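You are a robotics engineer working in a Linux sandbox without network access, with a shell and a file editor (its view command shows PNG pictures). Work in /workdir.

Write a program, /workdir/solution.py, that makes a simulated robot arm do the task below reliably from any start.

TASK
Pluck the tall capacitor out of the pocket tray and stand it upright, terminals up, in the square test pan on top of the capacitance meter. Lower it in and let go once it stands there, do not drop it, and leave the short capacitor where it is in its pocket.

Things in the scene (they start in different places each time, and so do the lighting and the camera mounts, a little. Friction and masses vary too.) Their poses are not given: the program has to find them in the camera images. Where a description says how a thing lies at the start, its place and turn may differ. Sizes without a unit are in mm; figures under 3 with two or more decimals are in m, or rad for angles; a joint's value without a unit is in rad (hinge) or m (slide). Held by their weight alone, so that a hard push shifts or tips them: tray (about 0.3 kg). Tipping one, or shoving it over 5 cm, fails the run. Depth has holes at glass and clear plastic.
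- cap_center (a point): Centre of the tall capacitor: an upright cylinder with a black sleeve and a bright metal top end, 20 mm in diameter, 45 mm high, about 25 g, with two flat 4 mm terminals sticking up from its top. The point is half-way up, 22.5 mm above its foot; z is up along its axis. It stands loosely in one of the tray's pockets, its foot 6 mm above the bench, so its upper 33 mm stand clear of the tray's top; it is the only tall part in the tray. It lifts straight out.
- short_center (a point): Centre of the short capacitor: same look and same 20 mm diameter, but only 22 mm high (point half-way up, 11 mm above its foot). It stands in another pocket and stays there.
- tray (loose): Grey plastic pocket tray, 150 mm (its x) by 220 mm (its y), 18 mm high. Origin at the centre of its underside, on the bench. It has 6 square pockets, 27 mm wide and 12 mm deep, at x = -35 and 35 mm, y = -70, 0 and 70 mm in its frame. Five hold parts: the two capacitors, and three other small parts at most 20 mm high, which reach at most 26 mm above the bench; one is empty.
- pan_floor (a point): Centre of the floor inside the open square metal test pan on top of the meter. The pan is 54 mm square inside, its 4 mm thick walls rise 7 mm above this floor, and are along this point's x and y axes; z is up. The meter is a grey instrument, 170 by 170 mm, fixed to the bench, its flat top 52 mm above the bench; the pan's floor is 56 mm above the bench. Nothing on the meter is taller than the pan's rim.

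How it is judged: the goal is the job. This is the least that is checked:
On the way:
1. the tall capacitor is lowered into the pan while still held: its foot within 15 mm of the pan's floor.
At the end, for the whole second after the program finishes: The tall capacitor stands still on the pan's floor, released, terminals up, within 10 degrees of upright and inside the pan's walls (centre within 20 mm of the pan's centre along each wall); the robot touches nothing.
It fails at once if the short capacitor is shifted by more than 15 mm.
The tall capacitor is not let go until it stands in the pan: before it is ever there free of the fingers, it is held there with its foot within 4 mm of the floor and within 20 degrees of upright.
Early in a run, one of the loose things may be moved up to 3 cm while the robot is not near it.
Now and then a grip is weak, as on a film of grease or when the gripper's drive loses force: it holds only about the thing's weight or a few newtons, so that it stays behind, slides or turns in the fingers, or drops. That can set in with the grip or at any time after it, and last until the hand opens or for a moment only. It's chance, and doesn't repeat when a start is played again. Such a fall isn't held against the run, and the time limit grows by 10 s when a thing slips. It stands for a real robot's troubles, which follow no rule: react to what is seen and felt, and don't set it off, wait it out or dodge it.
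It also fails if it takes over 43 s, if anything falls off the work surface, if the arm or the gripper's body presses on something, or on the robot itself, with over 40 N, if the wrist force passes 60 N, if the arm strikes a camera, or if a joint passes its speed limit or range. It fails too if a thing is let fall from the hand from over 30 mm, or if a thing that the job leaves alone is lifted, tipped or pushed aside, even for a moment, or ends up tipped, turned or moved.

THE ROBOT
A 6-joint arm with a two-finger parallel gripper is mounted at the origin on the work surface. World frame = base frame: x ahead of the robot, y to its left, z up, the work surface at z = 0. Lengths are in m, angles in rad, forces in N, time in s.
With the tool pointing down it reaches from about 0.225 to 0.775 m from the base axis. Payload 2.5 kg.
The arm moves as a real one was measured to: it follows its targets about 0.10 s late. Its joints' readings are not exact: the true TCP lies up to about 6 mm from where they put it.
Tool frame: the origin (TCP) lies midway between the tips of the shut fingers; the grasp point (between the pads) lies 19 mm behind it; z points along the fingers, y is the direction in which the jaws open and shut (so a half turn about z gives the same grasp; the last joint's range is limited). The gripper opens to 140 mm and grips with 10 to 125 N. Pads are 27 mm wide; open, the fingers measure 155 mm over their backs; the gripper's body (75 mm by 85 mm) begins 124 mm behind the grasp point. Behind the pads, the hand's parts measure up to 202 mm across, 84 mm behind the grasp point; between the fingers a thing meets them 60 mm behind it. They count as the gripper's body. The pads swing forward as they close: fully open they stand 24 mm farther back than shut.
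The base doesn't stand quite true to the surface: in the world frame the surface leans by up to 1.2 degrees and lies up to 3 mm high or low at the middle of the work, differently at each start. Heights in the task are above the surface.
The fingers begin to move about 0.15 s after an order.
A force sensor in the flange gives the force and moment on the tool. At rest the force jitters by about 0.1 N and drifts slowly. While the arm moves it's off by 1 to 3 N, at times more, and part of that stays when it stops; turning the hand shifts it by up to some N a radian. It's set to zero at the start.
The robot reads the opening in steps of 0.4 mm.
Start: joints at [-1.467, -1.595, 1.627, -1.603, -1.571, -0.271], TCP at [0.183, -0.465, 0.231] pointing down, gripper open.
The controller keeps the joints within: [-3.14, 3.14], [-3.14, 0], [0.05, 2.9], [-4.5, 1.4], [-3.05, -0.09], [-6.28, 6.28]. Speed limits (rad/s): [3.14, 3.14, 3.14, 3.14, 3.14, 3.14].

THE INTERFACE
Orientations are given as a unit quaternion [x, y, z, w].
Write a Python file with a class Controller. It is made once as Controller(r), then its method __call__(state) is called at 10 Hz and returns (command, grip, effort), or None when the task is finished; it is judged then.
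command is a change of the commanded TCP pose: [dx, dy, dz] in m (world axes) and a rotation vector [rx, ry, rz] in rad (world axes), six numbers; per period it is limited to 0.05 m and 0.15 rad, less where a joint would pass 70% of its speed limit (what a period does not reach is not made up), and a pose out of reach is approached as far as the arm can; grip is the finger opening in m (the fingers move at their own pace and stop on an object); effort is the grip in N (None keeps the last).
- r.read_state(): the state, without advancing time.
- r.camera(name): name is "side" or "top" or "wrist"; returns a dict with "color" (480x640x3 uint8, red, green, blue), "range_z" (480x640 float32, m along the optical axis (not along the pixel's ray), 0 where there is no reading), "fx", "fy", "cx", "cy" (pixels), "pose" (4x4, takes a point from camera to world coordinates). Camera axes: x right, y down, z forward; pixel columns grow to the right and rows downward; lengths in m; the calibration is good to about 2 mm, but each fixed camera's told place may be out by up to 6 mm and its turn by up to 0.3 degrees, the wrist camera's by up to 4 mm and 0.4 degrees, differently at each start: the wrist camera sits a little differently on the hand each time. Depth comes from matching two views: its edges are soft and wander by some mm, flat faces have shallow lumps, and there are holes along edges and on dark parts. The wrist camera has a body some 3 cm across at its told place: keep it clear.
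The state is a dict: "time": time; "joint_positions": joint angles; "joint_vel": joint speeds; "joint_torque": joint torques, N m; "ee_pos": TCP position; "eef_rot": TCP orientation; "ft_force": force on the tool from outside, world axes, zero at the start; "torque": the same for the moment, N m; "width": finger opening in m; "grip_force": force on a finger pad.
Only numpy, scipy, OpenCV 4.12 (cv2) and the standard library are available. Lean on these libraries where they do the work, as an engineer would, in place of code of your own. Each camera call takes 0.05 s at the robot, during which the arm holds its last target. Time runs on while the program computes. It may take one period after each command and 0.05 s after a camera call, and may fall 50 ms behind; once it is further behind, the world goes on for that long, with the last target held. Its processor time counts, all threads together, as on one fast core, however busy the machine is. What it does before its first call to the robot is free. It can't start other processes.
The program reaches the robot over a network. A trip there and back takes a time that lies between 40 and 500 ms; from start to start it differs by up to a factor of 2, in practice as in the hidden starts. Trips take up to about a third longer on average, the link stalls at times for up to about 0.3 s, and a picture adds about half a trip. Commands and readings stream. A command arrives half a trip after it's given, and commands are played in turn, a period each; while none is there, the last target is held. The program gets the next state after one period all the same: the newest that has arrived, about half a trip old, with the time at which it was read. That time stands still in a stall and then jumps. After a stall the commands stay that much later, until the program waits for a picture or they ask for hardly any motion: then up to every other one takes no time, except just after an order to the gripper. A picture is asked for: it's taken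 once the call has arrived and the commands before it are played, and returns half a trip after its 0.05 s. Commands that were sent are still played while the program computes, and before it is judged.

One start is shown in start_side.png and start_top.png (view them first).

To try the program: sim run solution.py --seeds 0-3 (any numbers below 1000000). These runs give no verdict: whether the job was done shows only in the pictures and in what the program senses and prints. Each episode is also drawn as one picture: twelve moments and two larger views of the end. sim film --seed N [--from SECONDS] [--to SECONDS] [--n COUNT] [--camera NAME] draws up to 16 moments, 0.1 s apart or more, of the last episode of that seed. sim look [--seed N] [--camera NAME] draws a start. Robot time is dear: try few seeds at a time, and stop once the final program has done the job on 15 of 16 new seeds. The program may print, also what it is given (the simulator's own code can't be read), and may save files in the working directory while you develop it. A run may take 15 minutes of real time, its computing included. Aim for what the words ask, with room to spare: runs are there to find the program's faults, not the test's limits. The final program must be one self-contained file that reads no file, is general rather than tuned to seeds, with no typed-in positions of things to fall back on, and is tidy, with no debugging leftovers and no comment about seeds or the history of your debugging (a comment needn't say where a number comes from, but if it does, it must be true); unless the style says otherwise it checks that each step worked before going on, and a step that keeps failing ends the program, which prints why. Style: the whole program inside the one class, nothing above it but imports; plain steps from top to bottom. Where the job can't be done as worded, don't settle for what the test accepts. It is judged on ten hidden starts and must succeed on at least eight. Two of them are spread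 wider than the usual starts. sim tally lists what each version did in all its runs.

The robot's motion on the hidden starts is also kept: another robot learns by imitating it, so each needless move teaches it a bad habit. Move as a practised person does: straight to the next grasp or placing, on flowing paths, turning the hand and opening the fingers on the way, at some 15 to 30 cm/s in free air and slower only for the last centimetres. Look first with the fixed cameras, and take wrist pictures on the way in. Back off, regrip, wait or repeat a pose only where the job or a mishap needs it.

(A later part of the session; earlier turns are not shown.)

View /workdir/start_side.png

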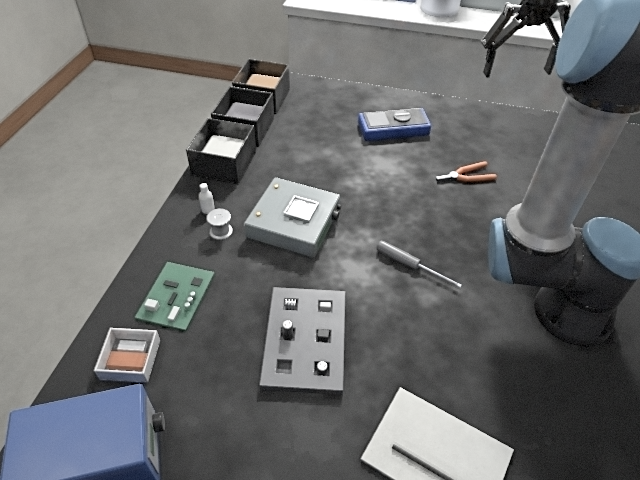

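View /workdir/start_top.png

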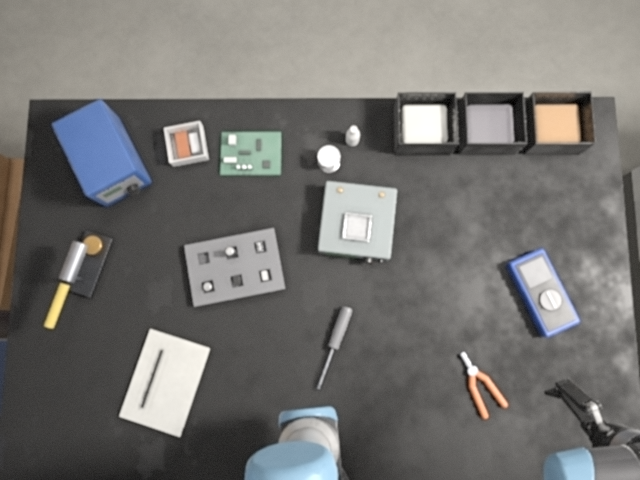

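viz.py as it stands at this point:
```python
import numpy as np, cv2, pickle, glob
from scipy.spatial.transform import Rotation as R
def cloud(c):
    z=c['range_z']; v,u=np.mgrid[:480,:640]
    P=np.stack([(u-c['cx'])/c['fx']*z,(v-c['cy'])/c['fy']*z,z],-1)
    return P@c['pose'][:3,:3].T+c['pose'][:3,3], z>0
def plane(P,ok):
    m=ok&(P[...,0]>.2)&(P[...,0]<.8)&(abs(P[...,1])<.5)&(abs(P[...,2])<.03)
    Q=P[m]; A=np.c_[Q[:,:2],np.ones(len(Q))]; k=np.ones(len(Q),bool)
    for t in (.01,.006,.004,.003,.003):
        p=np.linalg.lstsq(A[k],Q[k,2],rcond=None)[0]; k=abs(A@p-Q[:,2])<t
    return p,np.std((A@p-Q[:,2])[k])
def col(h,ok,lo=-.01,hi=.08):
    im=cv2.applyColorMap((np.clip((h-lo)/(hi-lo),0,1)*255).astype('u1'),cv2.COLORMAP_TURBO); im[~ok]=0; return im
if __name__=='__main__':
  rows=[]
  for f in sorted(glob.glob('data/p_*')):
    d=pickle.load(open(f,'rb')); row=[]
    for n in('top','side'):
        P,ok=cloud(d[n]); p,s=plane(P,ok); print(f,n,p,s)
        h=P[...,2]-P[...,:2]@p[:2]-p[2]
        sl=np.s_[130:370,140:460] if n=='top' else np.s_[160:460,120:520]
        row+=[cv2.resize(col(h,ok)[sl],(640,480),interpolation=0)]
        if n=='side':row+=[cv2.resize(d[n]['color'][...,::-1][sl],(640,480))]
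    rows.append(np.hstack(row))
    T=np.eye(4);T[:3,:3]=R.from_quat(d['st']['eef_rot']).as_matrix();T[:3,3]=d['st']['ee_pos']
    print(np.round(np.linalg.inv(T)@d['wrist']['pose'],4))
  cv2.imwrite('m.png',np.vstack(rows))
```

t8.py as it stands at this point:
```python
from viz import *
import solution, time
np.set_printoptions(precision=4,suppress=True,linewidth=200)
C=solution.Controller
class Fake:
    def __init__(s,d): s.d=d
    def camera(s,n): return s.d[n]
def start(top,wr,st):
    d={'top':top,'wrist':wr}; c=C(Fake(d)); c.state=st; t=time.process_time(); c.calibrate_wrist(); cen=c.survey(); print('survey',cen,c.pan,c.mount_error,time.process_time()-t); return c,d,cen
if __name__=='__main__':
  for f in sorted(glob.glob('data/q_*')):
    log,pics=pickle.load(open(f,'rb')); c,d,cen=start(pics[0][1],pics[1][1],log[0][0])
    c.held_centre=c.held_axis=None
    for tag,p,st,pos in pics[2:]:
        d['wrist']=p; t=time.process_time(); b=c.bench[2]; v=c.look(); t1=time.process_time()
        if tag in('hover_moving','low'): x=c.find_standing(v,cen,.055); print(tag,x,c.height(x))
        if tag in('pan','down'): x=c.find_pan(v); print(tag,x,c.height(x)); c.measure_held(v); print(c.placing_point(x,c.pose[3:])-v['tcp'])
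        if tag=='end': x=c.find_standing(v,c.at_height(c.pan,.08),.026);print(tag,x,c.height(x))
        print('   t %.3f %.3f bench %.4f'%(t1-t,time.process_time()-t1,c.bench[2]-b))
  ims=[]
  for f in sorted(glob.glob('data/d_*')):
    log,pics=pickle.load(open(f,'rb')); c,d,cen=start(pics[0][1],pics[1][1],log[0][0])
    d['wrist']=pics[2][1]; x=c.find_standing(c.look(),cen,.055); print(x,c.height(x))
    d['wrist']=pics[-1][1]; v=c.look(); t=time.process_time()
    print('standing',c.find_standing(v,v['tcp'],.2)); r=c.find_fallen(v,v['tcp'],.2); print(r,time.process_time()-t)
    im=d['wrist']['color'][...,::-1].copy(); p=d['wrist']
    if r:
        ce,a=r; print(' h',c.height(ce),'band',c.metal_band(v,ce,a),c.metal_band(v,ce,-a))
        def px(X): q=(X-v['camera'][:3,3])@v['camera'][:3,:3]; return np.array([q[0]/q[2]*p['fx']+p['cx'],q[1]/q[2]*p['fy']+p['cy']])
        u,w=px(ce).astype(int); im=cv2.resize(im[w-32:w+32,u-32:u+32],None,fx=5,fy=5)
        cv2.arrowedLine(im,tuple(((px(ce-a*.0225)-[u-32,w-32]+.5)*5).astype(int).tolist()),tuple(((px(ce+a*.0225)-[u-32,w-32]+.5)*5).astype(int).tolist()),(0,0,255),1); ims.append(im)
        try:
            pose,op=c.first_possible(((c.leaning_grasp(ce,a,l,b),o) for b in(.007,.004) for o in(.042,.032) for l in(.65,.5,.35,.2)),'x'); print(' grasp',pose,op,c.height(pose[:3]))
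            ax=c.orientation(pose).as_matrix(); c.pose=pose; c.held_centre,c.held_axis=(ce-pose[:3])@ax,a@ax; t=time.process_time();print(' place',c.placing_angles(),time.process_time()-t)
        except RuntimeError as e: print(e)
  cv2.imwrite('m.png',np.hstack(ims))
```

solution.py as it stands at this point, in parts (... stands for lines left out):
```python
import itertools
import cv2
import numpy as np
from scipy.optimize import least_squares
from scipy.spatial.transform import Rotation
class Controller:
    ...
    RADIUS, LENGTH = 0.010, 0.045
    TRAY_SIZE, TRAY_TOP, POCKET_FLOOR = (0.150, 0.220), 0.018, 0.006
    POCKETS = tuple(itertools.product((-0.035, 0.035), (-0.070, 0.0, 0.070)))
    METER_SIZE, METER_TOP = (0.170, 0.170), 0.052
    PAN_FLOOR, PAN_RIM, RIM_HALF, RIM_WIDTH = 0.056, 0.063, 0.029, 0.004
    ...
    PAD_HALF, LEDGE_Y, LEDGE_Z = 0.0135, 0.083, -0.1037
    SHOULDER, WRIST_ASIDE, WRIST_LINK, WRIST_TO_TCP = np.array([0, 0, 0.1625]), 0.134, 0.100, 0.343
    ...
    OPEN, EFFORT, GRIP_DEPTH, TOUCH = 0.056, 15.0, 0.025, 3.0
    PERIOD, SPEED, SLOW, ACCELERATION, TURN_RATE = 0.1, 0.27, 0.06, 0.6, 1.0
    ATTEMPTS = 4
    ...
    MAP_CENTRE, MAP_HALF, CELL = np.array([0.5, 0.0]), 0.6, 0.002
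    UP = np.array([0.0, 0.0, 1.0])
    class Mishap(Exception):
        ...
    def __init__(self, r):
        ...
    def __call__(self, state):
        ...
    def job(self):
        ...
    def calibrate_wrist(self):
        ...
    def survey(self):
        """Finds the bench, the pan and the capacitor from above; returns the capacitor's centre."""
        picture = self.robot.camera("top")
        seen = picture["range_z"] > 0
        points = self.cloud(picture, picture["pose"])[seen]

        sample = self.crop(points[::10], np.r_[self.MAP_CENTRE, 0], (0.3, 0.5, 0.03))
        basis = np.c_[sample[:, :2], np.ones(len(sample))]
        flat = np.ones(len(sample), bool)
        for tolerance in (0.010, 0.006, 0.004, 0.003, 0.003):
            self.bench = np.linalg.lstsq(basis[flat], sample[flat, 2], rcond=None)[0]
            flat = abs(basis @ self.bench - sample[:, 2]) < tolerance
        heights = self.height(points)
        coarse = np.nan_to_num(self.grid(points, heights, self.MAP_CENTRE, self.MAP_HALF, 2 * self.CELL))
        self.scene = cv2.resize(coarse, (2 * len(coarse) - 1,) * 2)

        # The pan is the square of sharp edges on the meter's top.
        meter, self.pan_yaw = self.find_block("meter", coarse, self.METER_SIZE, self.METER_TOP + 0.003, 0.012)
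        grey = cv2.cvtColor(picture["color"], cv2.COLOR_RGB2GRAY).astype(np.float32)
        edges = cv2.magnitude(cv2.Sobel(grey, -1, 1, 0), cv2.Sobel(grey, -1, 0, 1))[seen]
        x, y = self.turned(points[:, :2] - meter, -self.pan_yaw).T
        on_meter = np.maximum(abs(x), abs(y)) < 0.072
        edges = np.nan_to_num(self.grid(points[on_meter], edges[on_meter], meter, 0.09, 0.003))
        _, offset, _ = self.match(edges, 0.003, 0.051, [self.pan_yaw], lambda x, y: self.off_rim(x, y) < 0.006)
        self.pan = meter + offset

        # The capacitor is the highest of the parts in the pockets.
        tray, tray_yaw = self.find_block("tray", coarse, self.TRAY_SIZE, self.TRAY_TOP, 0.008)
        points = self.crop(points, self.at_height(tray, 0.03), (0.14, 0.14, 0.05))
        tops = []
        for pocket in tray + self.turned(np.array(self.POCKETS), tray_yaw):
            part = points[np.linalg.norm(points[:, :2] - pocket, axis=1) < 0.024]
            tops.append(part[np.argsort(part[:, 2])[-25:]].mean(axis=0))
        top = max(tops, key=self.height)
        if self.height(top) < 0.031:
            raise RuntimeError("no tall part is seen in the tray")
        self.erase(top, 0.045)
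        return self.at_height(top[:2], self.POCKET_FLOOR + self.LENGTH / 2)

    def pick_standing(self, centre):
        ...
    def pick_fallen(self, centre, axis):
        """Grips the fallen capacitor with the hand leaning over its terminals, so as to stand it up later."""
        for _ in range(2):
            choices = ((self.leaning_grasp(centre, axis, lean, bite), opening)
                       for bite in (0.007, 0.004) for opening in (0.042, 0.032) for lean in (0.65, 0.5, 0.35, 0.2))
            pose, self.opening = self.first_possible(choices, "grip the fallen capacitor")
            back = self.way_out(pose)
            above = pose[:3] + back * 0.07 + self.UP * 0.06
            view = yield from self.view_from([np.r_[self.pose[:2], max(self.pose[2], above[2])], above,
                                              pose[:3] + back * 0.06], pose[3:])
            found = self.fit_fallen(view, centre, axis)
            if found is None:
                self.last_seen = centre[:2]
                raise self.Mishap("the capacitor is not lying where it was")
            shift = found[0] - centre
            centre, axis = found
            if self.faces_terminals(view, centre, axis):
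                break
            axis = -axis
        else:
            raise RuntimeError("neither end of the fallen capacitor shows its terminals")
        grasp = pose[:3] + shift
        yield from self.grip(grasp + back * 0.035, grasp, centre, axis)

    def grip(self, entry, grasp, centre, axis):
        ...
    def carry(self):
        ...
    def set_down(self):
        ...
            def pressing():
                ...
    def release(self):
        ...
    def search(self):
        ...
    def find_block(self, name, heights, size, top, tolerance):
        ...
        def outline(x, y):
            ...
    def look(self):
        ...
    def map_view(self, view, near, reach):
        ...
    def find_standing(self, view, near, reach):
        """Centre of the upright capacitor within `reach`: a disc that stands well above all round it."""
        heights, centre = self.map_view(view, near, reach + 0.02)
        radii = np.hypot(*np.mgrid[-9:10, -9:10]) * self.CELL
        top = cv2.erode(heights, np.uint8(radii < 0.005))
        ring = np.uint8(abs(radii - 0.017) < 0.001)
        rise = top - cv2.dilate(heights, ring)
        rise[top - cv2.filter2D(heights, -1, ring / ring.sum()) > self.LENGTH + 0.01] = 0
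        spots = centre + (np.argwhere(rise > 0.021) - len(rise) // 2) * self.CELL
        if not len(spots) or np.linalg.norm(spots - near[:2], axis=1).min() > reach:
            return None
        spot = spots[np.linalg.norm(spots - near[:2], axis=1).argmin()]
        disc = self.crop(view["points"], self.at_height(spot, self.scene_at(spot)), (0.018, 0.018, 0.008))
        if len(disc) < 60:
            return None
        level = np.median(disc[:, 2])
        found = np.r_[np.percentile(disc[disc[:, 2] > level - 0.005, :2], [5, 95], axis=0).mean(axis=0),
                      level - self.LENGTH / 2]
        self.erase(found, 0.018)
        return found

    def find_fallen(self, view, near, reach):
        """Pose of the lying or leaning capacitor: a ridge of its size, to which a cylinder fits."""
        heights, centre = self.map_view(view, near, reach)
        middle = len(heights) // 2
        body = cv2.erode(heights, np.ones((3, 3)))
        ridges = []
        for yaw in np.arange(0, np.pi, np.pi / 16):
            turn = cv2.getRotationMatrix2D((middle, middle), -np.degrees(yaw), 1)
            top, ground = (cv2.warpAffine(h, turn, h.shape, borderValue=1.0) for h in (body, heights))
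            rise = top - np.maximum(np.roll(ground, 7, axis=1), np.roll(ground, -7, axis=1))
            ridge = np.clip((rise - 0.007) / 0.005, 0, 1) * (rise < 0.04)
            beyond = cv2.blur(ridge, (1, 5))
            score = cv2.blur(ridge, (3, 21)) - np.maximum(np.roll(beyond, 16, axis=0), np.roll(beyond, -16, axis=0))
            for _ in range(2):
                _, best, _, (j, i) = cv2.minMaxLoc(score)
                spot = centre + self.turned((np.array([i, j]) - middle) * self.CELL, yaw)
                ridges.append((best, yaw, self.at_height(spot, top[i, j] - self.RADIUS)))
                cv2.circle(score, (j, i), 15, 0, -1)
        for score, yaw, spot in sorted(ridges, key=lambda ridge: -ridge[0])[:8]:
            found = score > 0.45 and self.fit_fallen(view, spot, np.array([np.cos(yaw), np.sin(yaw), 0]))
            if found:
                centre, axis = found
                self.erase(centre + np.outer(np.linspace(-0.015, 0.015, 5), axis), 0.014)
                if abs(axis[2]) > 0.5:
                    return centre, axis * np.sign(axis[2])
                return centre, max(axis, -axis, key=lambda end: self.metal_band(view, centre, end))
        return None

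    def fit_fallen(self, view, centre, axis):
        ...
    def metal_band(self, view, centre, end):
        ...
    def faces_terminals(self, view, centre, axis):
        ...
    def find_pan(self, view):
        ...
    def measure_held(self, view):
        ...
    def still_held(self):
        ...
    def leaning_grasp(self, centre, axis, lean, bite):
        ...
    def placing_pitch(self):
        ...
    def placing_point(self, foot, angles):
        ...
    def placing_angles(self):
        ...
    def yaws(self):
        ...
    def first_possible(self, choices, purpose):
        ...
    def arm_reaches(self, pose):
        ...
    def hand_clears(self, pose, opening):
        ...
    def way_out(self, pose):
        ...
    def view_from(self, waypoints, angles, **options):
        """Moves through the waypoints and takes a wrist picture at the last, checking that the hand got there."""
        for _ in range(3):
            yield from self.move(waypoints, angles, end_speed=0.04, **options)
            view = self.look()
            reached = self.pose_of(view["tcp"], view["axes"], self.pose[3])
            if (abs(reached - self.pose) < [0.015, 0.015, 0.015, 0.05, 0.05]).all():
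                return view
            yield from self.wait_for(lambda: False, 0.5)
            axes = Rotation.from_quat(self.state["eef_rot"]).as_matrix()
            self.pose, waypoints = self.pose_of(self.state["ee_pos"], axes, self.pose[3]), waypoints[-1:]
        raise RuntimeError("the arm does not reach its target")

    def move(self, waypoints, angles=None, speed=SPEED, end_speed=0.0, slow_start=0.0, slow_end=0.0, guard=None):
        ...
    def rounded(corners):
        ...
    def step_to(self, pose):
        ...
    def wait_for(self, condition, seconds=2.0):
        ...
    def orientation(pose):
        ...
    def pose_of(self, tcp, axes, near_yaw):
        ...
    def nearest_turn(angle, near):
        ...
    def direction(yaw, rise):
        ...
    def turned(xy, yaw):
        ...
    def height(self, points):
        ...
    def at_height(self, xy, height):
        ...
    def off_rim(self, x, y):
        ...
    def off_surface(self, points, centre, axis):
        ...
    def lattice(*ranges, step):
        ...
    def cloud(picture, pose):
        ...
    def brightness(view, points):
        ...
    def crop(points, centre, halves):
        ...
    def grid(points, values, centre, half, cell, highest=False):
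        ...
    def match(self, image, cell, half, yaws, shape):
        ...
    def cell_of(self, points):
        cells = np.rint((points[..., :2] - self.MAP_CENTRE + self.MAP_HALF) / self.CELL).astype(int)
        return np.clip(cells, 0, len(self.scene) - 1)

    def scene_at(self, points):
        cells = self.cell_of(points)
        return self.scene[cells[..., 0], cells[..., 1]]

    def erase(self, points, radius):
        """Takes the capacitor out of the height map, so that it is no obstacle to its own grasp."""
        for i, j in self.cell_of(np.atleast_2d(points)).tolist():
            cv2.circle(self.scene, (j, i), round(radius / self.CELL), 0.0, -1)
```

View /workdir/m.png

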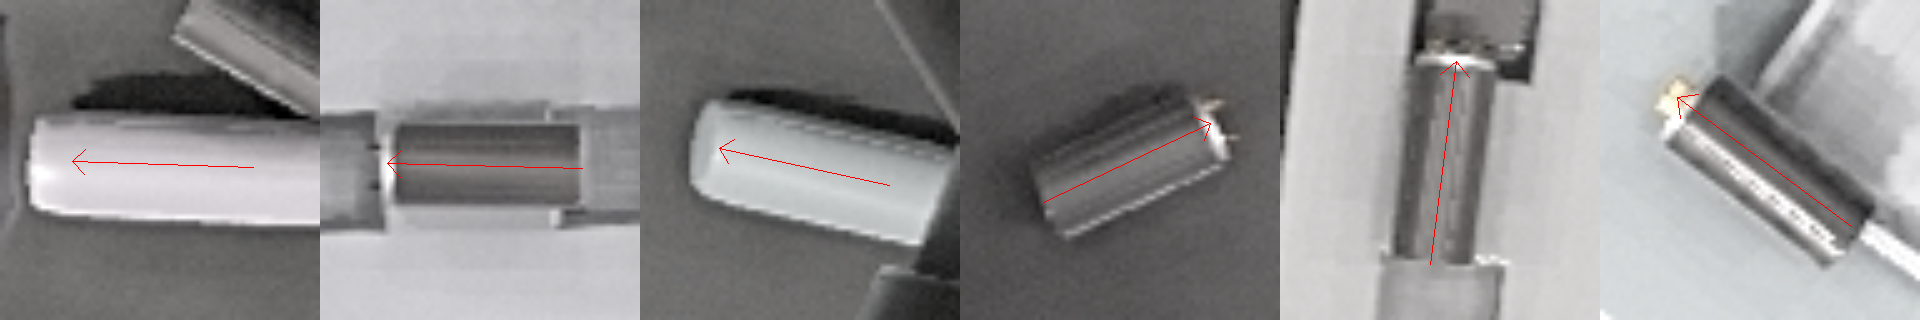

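```bash
cd /workdir; python3 - <<'E'
s=open('solution.py').read()
def rep(a,b):
    global s
    assert s.count(a)==1,a
    s=s.replace(a,b)
rep("""        self.erase(top, 0.045)
""","""        self.erase(top, 0.045)
        self.scene_at_start = self.scene.copy()
""")
rep("""        if not len(spots) or np.linalg.norm(spots - near[:2], axis=1).min() > reach:
            return None
        spot = spots[np.linalg.norm(spots - near[:2], axis=1).argmin()]
""","""        spots = [spot for spot in spots if np.linalg.norm(spot - near[:2]) < reach
                 and self.scene_at(spot) - self.former_heights(spot).max() > 0.02]
        if not spots:
            return None
        spot = min(spots, key=lambda spot: np.linalg.norm(spot - near[:2]))
""")
rep("a disc that stands well above all round it","a new disc, well above all round it")
rep("a ridge of its size, to which","a new ridge of its size, to which")
rep("""                ridges.append((best, yaw, self.at_height(spot, top[i, j] - self.RADIUS)))
""","""                if top[i, j] - np.percentile(self.former_heights(spot), 80) > 0.009:
                    ridges.append((best, yaw, self.at_height(spot, top[i, j] - self.RADIUS)))
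""")
rep("""            for _ in range(2):
                _, best""","""            for _ in range(3):
                _, best""")
rep("""    def erase(self""","""    def former_heights(self, spot):
        \"\"\"Heights at the start, over a patch round `spot` as wide as the cameras may disagree.\"\"\"
        i, j = np.maximum(self.cell_of(spot) - 6, 0)
        return self.scene_at_start[i:i + 13, j:j + 13]

    def erase(self""")
open('solution.py','w').write(s)
E
sed 's/^        for score, yaw, spot in sorted/        print([(round(a,2),round(b,2),c.round(3),round(self.height(c)+.01-np.percentile(self.former_heights(c),80),3)) for a,b,c in sorted(ridges,key=lambda r:-r[0])[:6]])\n&/; s/if top\[i, j\] - np.perc.*/if True:/' solution.py > dbg.py; sed 's/import solution, time/import dbg as solution, time/' t8.py > t8d.py; python3 t8d.py | grep '^\[(' | sed 's/np.float64//g;s/array//g'; python3 t8.py | tail -42
```

View /workdir/m.png

```text
[(0.89, (0.39), ([0.428, 0.066, 0.008]), (0.003)), (0.82, (0.2), ([0.386, 0.053, 0.006]), (0.008)), (0.8, (0.2), ([0.434, 0.068, 0.008]), (0.002)), (0.78, (0.39), ([0.385, 0.055, 0.007]), (0.008)), (0.6, (0.59), ([0.375, 0.049, 0.005]), (0.009)), (0.58, (0.59), ([0.432, 0.068, 0.008]), (0.003))]
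[(0.88, (0.39), ([0.563, 0.317, 0.026]), (0.037)), (0.86, (0.2), ([0.564, 0.316, 0.026]), (0.037)), (0.76, (0.59), ([0.564, 0.317, 0.027]), (0.037)), (0.63, (0.0), ([0.564, 0.318, 0.027]), (0.037)), (0.43, (0.79), ([0.559, 0.312, 0.025]), (0.036)), (0.37, (0.0), ([0.678, 0.484, 0.008]), (-0.058))]
[(0.96, (0.2), ([ 0.421, -0.024,  0.013]), (0.005)), (0.95, (1.37), ([ 0.65 , -0.179,  0.002]), (0.017)), (0.91, (1.57), ([ 0.65 , -0.178,  0.002]), (0.018)), (0.88, (0.0), ([ 0.402, -0.026,  0.013]), (0.007)), (0.78, (1.18), ([ 0.65 , -0.178,  0.002]), (0.018)), (0.77, (0.39), ([ 0.422, -0.023,  0.012]), (0.005))]
[(0.87, (0.79), ([0.506, 0.082, 0.01 ]), (0.018)), (0.86, (0.98), ([0.506, 0.081, 0.01 ]), (0.018)), (0.83, (2.95), ([ 0.384, -0.014,  0.018]), (0.001)), (0.77, (0.59), ([0.505, 0.081, 0.01 ]), (0.018)), (0.73, (2.75), ([ 0.382, -0.013,  0.017]), (0.002)), (0.6, (1.18), ([0.507, 0.08 , 0.009]), (0.017))]
[(0.88, (1.96), ([ 0.634, -0.258,  0.017]), (0.021)), (0.86, (1.77), ([ 0.635, -0.264,  0.017]), (0.019)), (0.79, (1.57), ([ 0.634, -0.258,  0.017]), (0.021)), (0.76, (0.79), ([ 0.787, -0.068,  0.005]), (-0.021)), (0.72, (0.2), ([ 0.787, -0.072,  0.008]), (-0.025)), (0.63, (0.39), ([ 0.787, -0.072,  0.008]), (-0.025))]
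[(0.94, (2.95), ([ 0.628, -0.175,  0.065]), (0.022)), (0.88, (2.75), ([ 0.63 , -0.174,  0.066]), (0.022)), (0.81, (0.59), ([ 0.795, -0.113, -0.001]), (-0.017)), (0.8, (1.57), ([ 0.798, -0.288,  0.019]), (-0.031)), (0.79, (0.0), ([ 0.624, -0.172,  0.066]), (0.023)), (0.72, (0.2), ([ 0.781, -0.118,  0.029]), (-0.013))]
   t 0.010 0.007 bench -0.0001
survey [ 0.3848 -0.1947  0.025 ] [0.433 0.261] [-0.0001 -0.0003 -0.0015] 0.23411694400000016
[ 0.3821 -0.1851  0.0176] 0.0293440109694037
standing None
(array([0.3857, 0.0547, 0.0071]), array([-0.9506, -0.3003, -0.079 ])) 0.21451929699999983
 h 0.016549839317379522 band 6.714279 0.8571472
there is no room to x
survey [0.5349 0.3058 0.0315] [ 0.496 -0.245] [-0.0002  0.0007 -0.0028] 0.24834055699999968
[0.5376 0.3076 0.028 ] 0.02856340928635518
standing None
(array([0.5655, 0.3184, 0.0268]), array([ 0.9383,  0.3456, -0.0156])) 0.18063150799999983
 h 0.027652469100313798 band 137.85715 23.0
 grasp [0.5632 0.3176 0.0263 0.3529 0.5   ] 0.042 0.027129313420207093
 place [ 1.6095 -1.0864] 0.0019680630000000754
survey [ 0.5844 -0.2315  0.0268] [0.503 0.237] [-0.0006 -0.0014 -0.0002] 0.2145933659999999
[ 0.5818 -0.2288  0.0215] 0.02961482969817307
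standing None
(array([ 0.6504, -0.1786,  0.0026]), array([0.1918, 0.9814, 0.0115])) 0.16111896600000009
 h 0.009055741310237004 band 111.85713 10.857147
 grasp [ 0.6499 -0.181   0.0038  1.3778  0.65  ] 0.042 0.010321058725955552
 place [ 1.0636 -0.9093] 0.0009163309999999925
survey [0.5452 0.2203 0.0257] [ 0.509 -0.237] [ 0.0012 -0.0005  0.0022] 0.2757982390000002
[0.5458 0.2193 0.027 ] 0.027914339363342824
standing None
(array([0.5068, 0.0841, 0.0106]), array([-0.6781, -0.7348, -0.0171])) 0.1893087179999995
 h 0.010045347826663335 band 124.28571 3.5714264
 grasp [ 0.5085  0.0859  0.0118 -2.3161  0.65  ] 0.042 0.01128869824811735
 place [-2.9444 -0.9379] 0.001339441999999913
survey [ 0.6152 -0.2253  0.0281] [0.538 0.323] [0.0029 0.0006 0.0018] 0.25478023500000013
[ 0.6216 -0.2251  0.0187] 0.0285624653781082
standing None
(array([ 0.6326, -0.2562,  0.017 ]), array([ 0.2487, -0.9679, -0.0364])) 0.17478251899999986
 h 0.02719947430666932 band 119.14285 7.0
 grasp [ 0.632  -0.2538  0.0182 -1.3193  0.65  ] 0.042 0.02841506950715372
 place [-0.6909 -0.9572] 0.001366722000000209
survey [0.4722 0.0691 0.0295] [ 0.607 -0.197] [-0.0028  0.0002  0.0005] 0.28823880000000024
[0.4619 0.0615 0.0248] 0.029033363926092605
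standing None
(array([ 0.6283, -0.1716,  0.0659]), array([ 0.9616, -0.2744, -0.0012])) 0.1899463189999997
 h 0.07213421068890721 band 42.57144 9.571426
 grasp [ 0.6259 -0.1709  0.0654 -0.278   0.5   ] 0.042 0.07160887759038162
 place [ 0.0362 -1.072 ] 0.0020350009999994256
```

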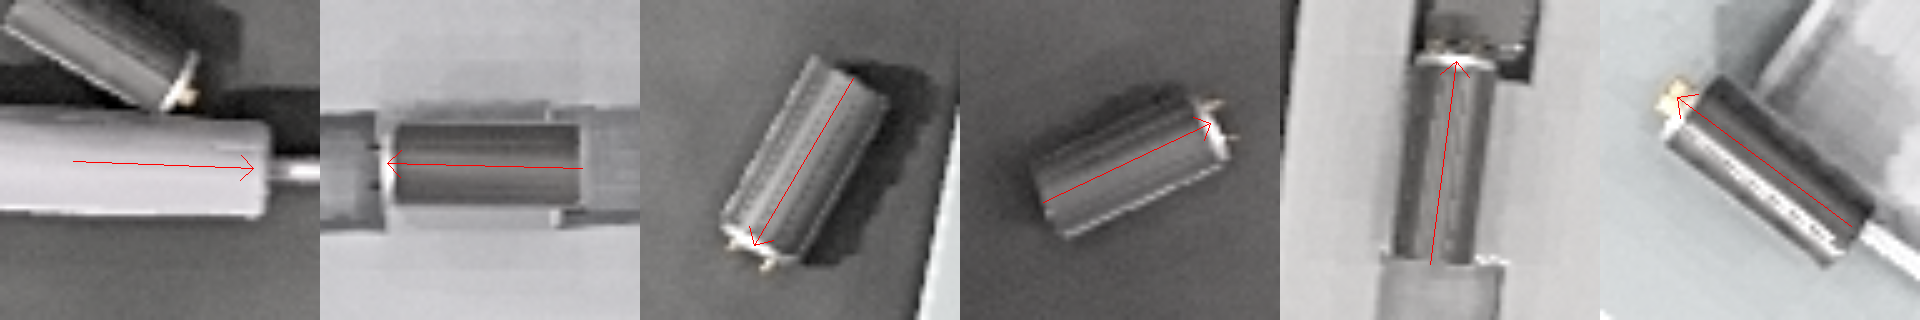

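```bash
cd /workdir; sed -i 's/self.former_heights(spot), 80) > 0.009/self.former_heights(spot), 80) > 0.012/' solution.py; python3 t8.py | tail -42 | head -6
cat > drop_tail.py <<'E'
TAG='r'
_B2=Controller
class Controller(_B2):
    n=0
    def tamper(s, st, out):
        if out is not None and s.opening==0 and st['grip_force']>5 or 0<s.n<40:
            s.n+=1
            if s.n==1: s.k=5+int(s.pan[0]*1e5+s.pan[1]*1e4)%13
            if out is not None and s.k<=s.n<s.k+2: return out[0],0.024,out[2]
        return out
    def grip(s,e,g,c,a):
        print('grip',s.state['time'],c.round(4),a.round(2),round(s.height(c),4),s.pose.round(3),s.opening)
        yield from super().grip(e,g,c,a)
    def release(s):
        print('release',s.state['time'],s.pose.round(3),s.state['ft_force'].round(1))
        yield from super().release()
E
cat solution.py log_tail.py drop_tail.py > dev.py; sim run dev.py --seeds 4-7
```

```text
   t 0.011 0.006 bench -0.0001
survey [ 0.3848 -0.1947  0.025 ] [0.433 0.261] [-0.0001 -0.0003 -0.0015] 0.22252179699999974
[ 0.3821 -0.1851  0.0176] 0.0293440109694037
standing None
(array([0.4122, 0.0317, 0.0014]), array([-0.9895,  0.1419, -0.0275])) 0.1834039909999996
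 h 0.010543728002828582 band 117.99999 7.857147
seed 4: ran (16.83 s, 0.07 s of it while the program computed)
  peaks (forces smoothed over 0.04 s; joint_speed as a share of its limit): {'wrist_N': 8.71, 'joint_speed': 0.23}
  printed:
    grip 3.9667 [0.5457 0.2202 0.0269] [0. 0. 1.] 0.0279 [ 0.547  0.216  0.123 -1.196  0.   ] 0.056
    At 6.6 s: the capacitor slipped out of the fingers
    grip 8.3333 [0.5449 0.2193 0.0272] [0. 0. 1.] 0.0282 [ 0.545  0.219  0.125 -1.196  0.   ] 0.056
    rim 0.5587694357181416
    held [ 0.000000e+00  3.061617e-19 -2.500000e-03] [ 0.0000000e+00  1.2246468e-16 -1.0000000e+00] [-1.41221172e-03 -1.71674663e-07 -2.06053322e-03] -0.019356909471530015 0.9205020920502092
    release 14.1583 [ 0.511 -0.232  0.076 -1.196  0.   ] [-0.1  0.7  5.1]
    Done: the capacitor stands in the pan.
    saved r_510_-231
seed 5: ran (17.92 s, 0.12 s of it while the program computed)
  peaks (forces smoothed over 0.04 s; joint_speed as a share of its limit): {'wrist_N': 2.88, 'joint_speed': 0.34}
  printed:
    grip 3.0667 [ 0.6218 -0.2253  0.0189] [0. 0. 1.] 0.0286 [ 0.619 -0.231  0.125 -1.196  0.   ] 0.056
    At 6.8 s: the capacitor slipped out of the fingers
    face [ 68.  81. 176.] [ 90. 101. 115.]
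    grip 11.475 [ 0.5988 -0.0594  0.0031] [-0.05  1.    0.02] 0.0094 [ 0.598 -0.043  0.061  1.639  0.65 ] 0.042
    rim 0.10202420168909533
    Stopped: the pan's rim is not seen under the hand
    saved r_535_320
seed 6: ran (20.02 s, 0.15 s of it while the program computed)
  peaks (forces smoothed over 0.04 s; joint_speed as a share of its limit): {'wrist_N': 6.65, 'joint_speed': 0.35}
  printed:
    grip 4.275 [0.5377 0.3074 0.028 ] [0. 0. 1.] 0.0284 [ 0.535  0.305  0.129 -1.196  0.   ] 0.056
    At 7.5 s: the capacitor slipped out of the fingers
    face [63. 70. 73.] [102. 112. 124.]
    grip 10.9917 [0.4933 0.2667 0.0209] [0.77 0.42 0.48] 0.0172 [0.513 0.276 0.082 0.47  0.65 ] 0.042
    rim 0.5807443487233128
    held [3.80928909e-03 1.53020275e-17 1.45813489e-03] [ 0.40271683 -0.02712944 -0.91492248] [ 1.30568311e-03 -4.42866123e-07  8.15810118e-04] -0.030970020594523362 0.9330708661417323
    release 17.2667 [ 0.494 -0.24   0.077  0.47  -0.415] [-7.1 -1.5  5.7]
    Done: the capacitor stands in the pan.
    saved r_495_-239
seed 7: ran (16.21 s, 0.12 s of it while the program computed)
  peaks (forces smoothed over 0.04 s; joint_speed as a share of its limit): {'wrist_N': 2.85, 'joint_speed': 0.37}
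  printed:
    grip 2.8167 [ 0.5816 -0.2286  0.0216] [0. 0. 1.] 0.0296 [ 0.583 -0.233  0.124 -1.196  0.   ] 0.056
    At 6.4 s: the capacitor slipped out of the fingers
    face [ 91. 125. 207.] [107. 122. 129.]
    grip 10.0333 [ 0.5352 -0.0222  0.0074] [0.8  0.61 0.02] 0.0112 [ 0.545 -0.012  0.065  0.689  0.65 ] 0.042
    rim 0.13256754238030005
    Stopped: the pan's rim is not seen under the hand
    saved r_503_237
seed 4 drawn, picture: /workdir/pics/film_16_4.png
seed 5 drawn, picture: /workdir/pics/film_16_5.png
seed 6 drawn, picture: /workdir/pics/film_16_6.png
seed 7 drawn, picture: /workdir/pics/film_16_7.png
4 run
```

```bash
cd /workdir; cat > t9.py <<'E'
from viz import *
import sys
rows=[]
for f in sys.argv[1:]:
    log,pics=pickle.load(open(f'data/{f}.pkl','rb'))
    ps=[p[1] for p in pics[3:]][:4]; row=[]
    for p in ps: row.append(p['color'][100:420,160:480,::-1])
    while len(row)<4: row.append(row[0]*0)
    P,ok=cloud(ps[2]); row.append(col(P[...,2],ok,.04,.1)[100:420,160:480])
    rows.append(cv2.resize(np.hstack(row),None,fx=1.25,fy=1.25,interpolation=2))
cv2.imwrite('m.png',np.vstack(rows))
E
python3 t9.py r_535_320 r_495_-239 r_503_237
```

View /workdir/m.png

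View /workdir/pics/film_16_5.png

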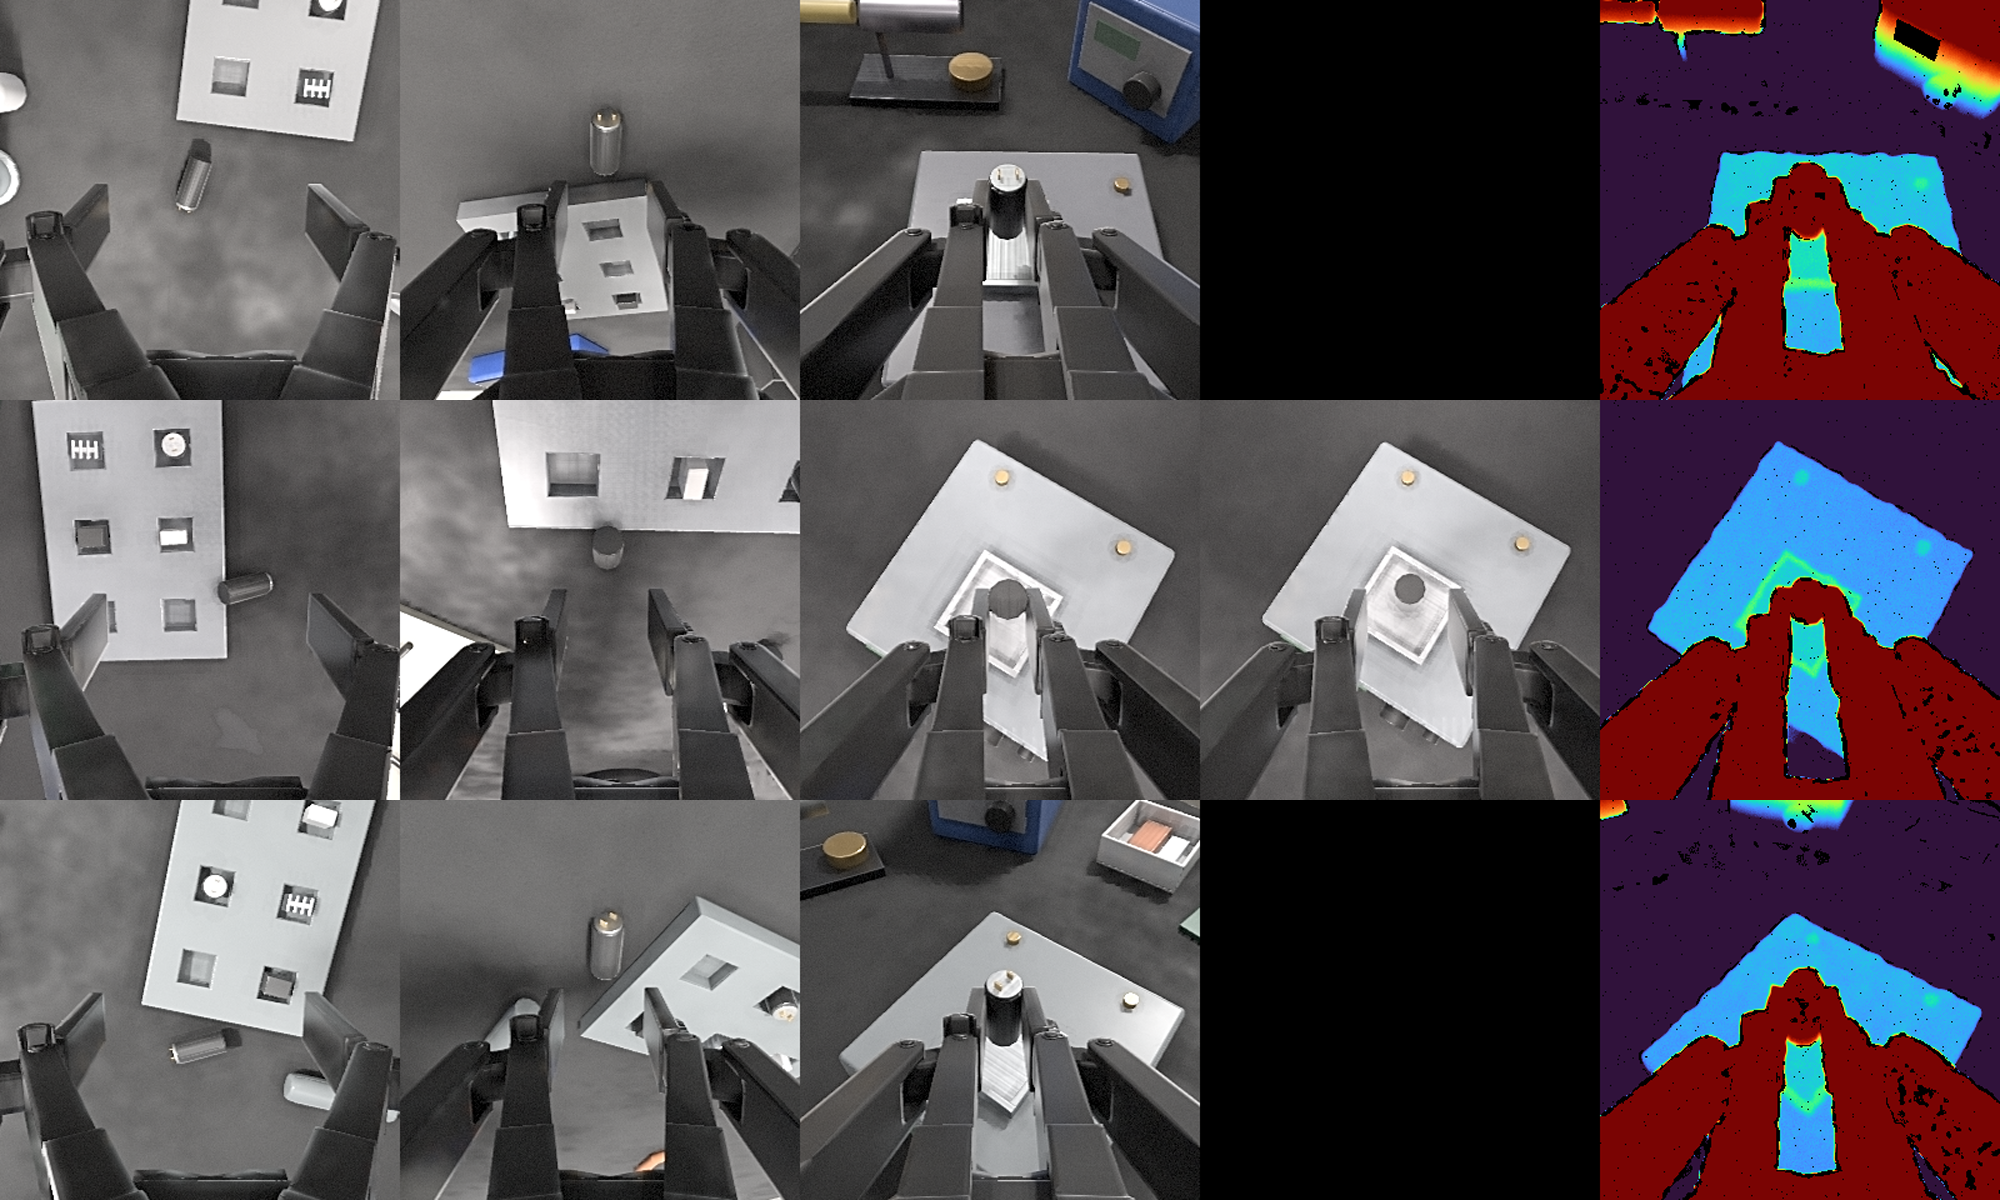

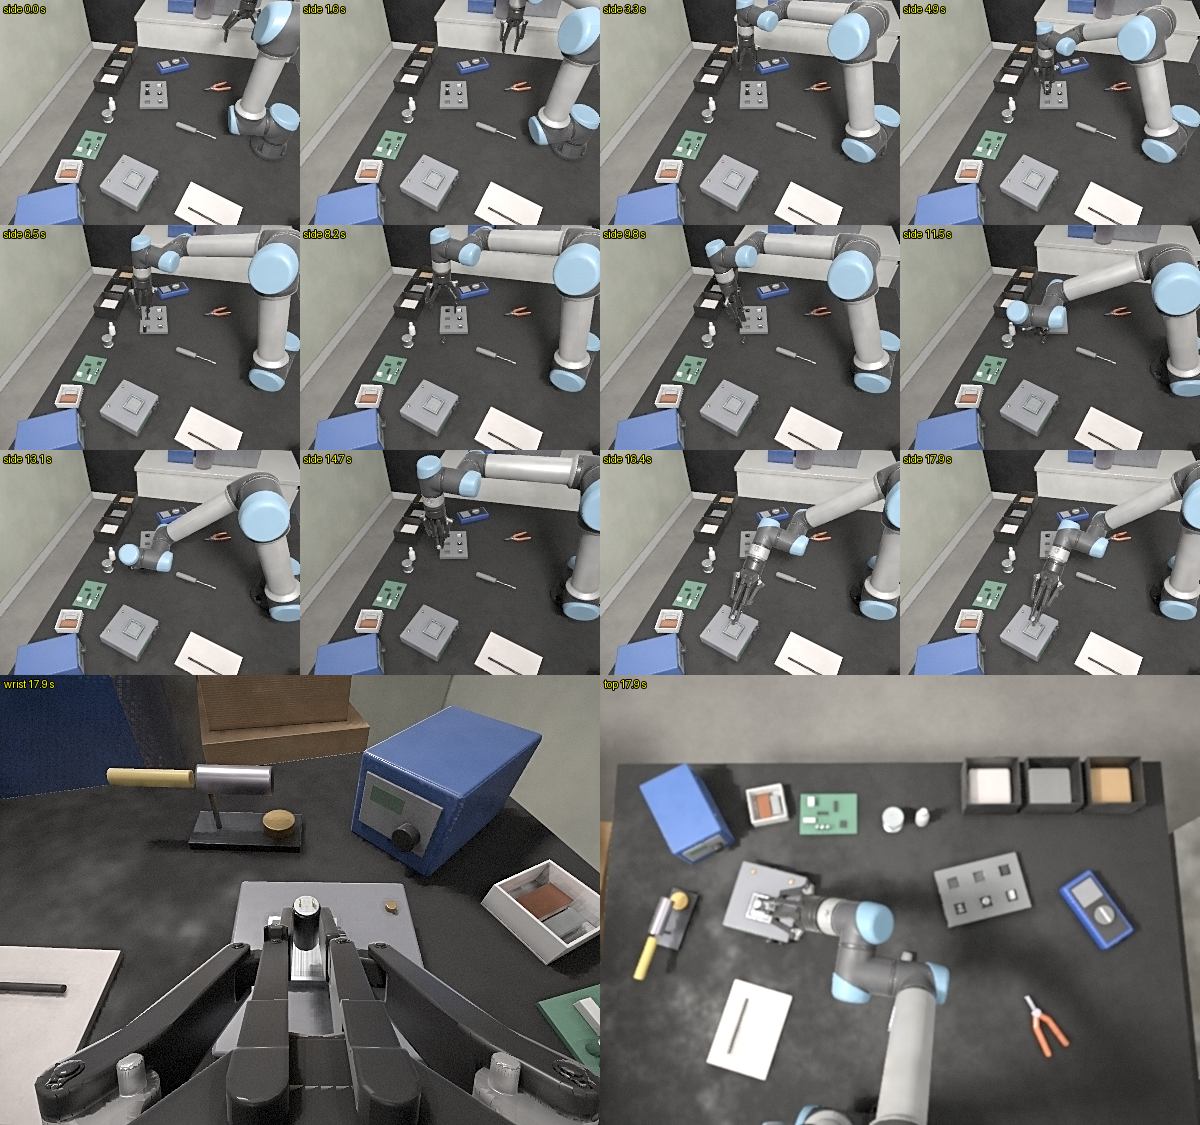

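```bash
cd /workdir; cat > t10.py <<'E'
from t8 import *
ims=[]
def px(v,X):
    p=v['picture']; q=(X-v['camera'][:3,3])@v['camera'][:3,:3]; return np.array([q[0]/q[2]*p['fx']+p['cx'],q[1]/q[2]*p['fy']+p['cy']])
def show(v,X,tag):
    u,w=np.rint(px(v,X)).astype(int); im=v['picture']['color'][w-16:w+16,u-16:u+16]; f=im.astype(float)
    ch=(f[...,0]-f[...,2])/(f[...,0]+f[...,2]+20)
    a=cv2.resize(im[...,::-1],None,fx=5,fy=5,interpolation=0); cv2.putText(a,tag,(2,12),0,.45,(0,0,255))
    ims.append(np.vstack([a,cv2.resize(col(ch-np.median(ch),ch<9,-.02,.15),None,fx=5,fy=5,interpolation=0)]))
for f in sorted(glob.glob('data/d_*')+glob.glob('data/r_*')):
    log,pics=pickle.load(open(f,'rb')); i=0 if 'd_' in f else 1
    c,d,cen=start(pics[i][1],pics[1-i][1],log[0][0])
    d['wrist']=pics[2][1]; v=c.look(); x=c.find_standing(v,cen,.055); show(v,x+[0,0,.0225],'stand')
    d['wrist']=pics[-1 if i==0 else 3][1]; v=c.look(); r=c.find_fallen(v,v['tcp'],.2)
    if not r: continue
    ce,a=r; show(v,ce+a*.0225,'+%.0f'%c.metal_band(v,ce,a));show(v,ce-a*.0225,'-%.0f'%c.metal_band(v,ce,-a))
    if i:
        d['wrist']=pics[4][1]; v=c.look(); ce2,a=c.fit_fallen(v,ce,a); print(ce2-ce,a); show(v,ce2+a*.0225,'face')
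while len(ims)%11: ims.append(ims[0]*0)
cv2.imwrite('m.png',np.vstack([np.hstack(ims[i:i+11]) for i in range(0,len(ims),11)]))
E
python3 t10.py | grep -v survey
```

View /workdir/m.png

```text
[-0.0049 -0.0017 -0.0011] [0.7671 0.4204 0.4846]
[0.0035 0.0005 0.0008] [0.7957 0.6053 0.023 ]
[-0.0005  0.0007 -0.0002] [-0.0547  0.9984  0.0155]
```

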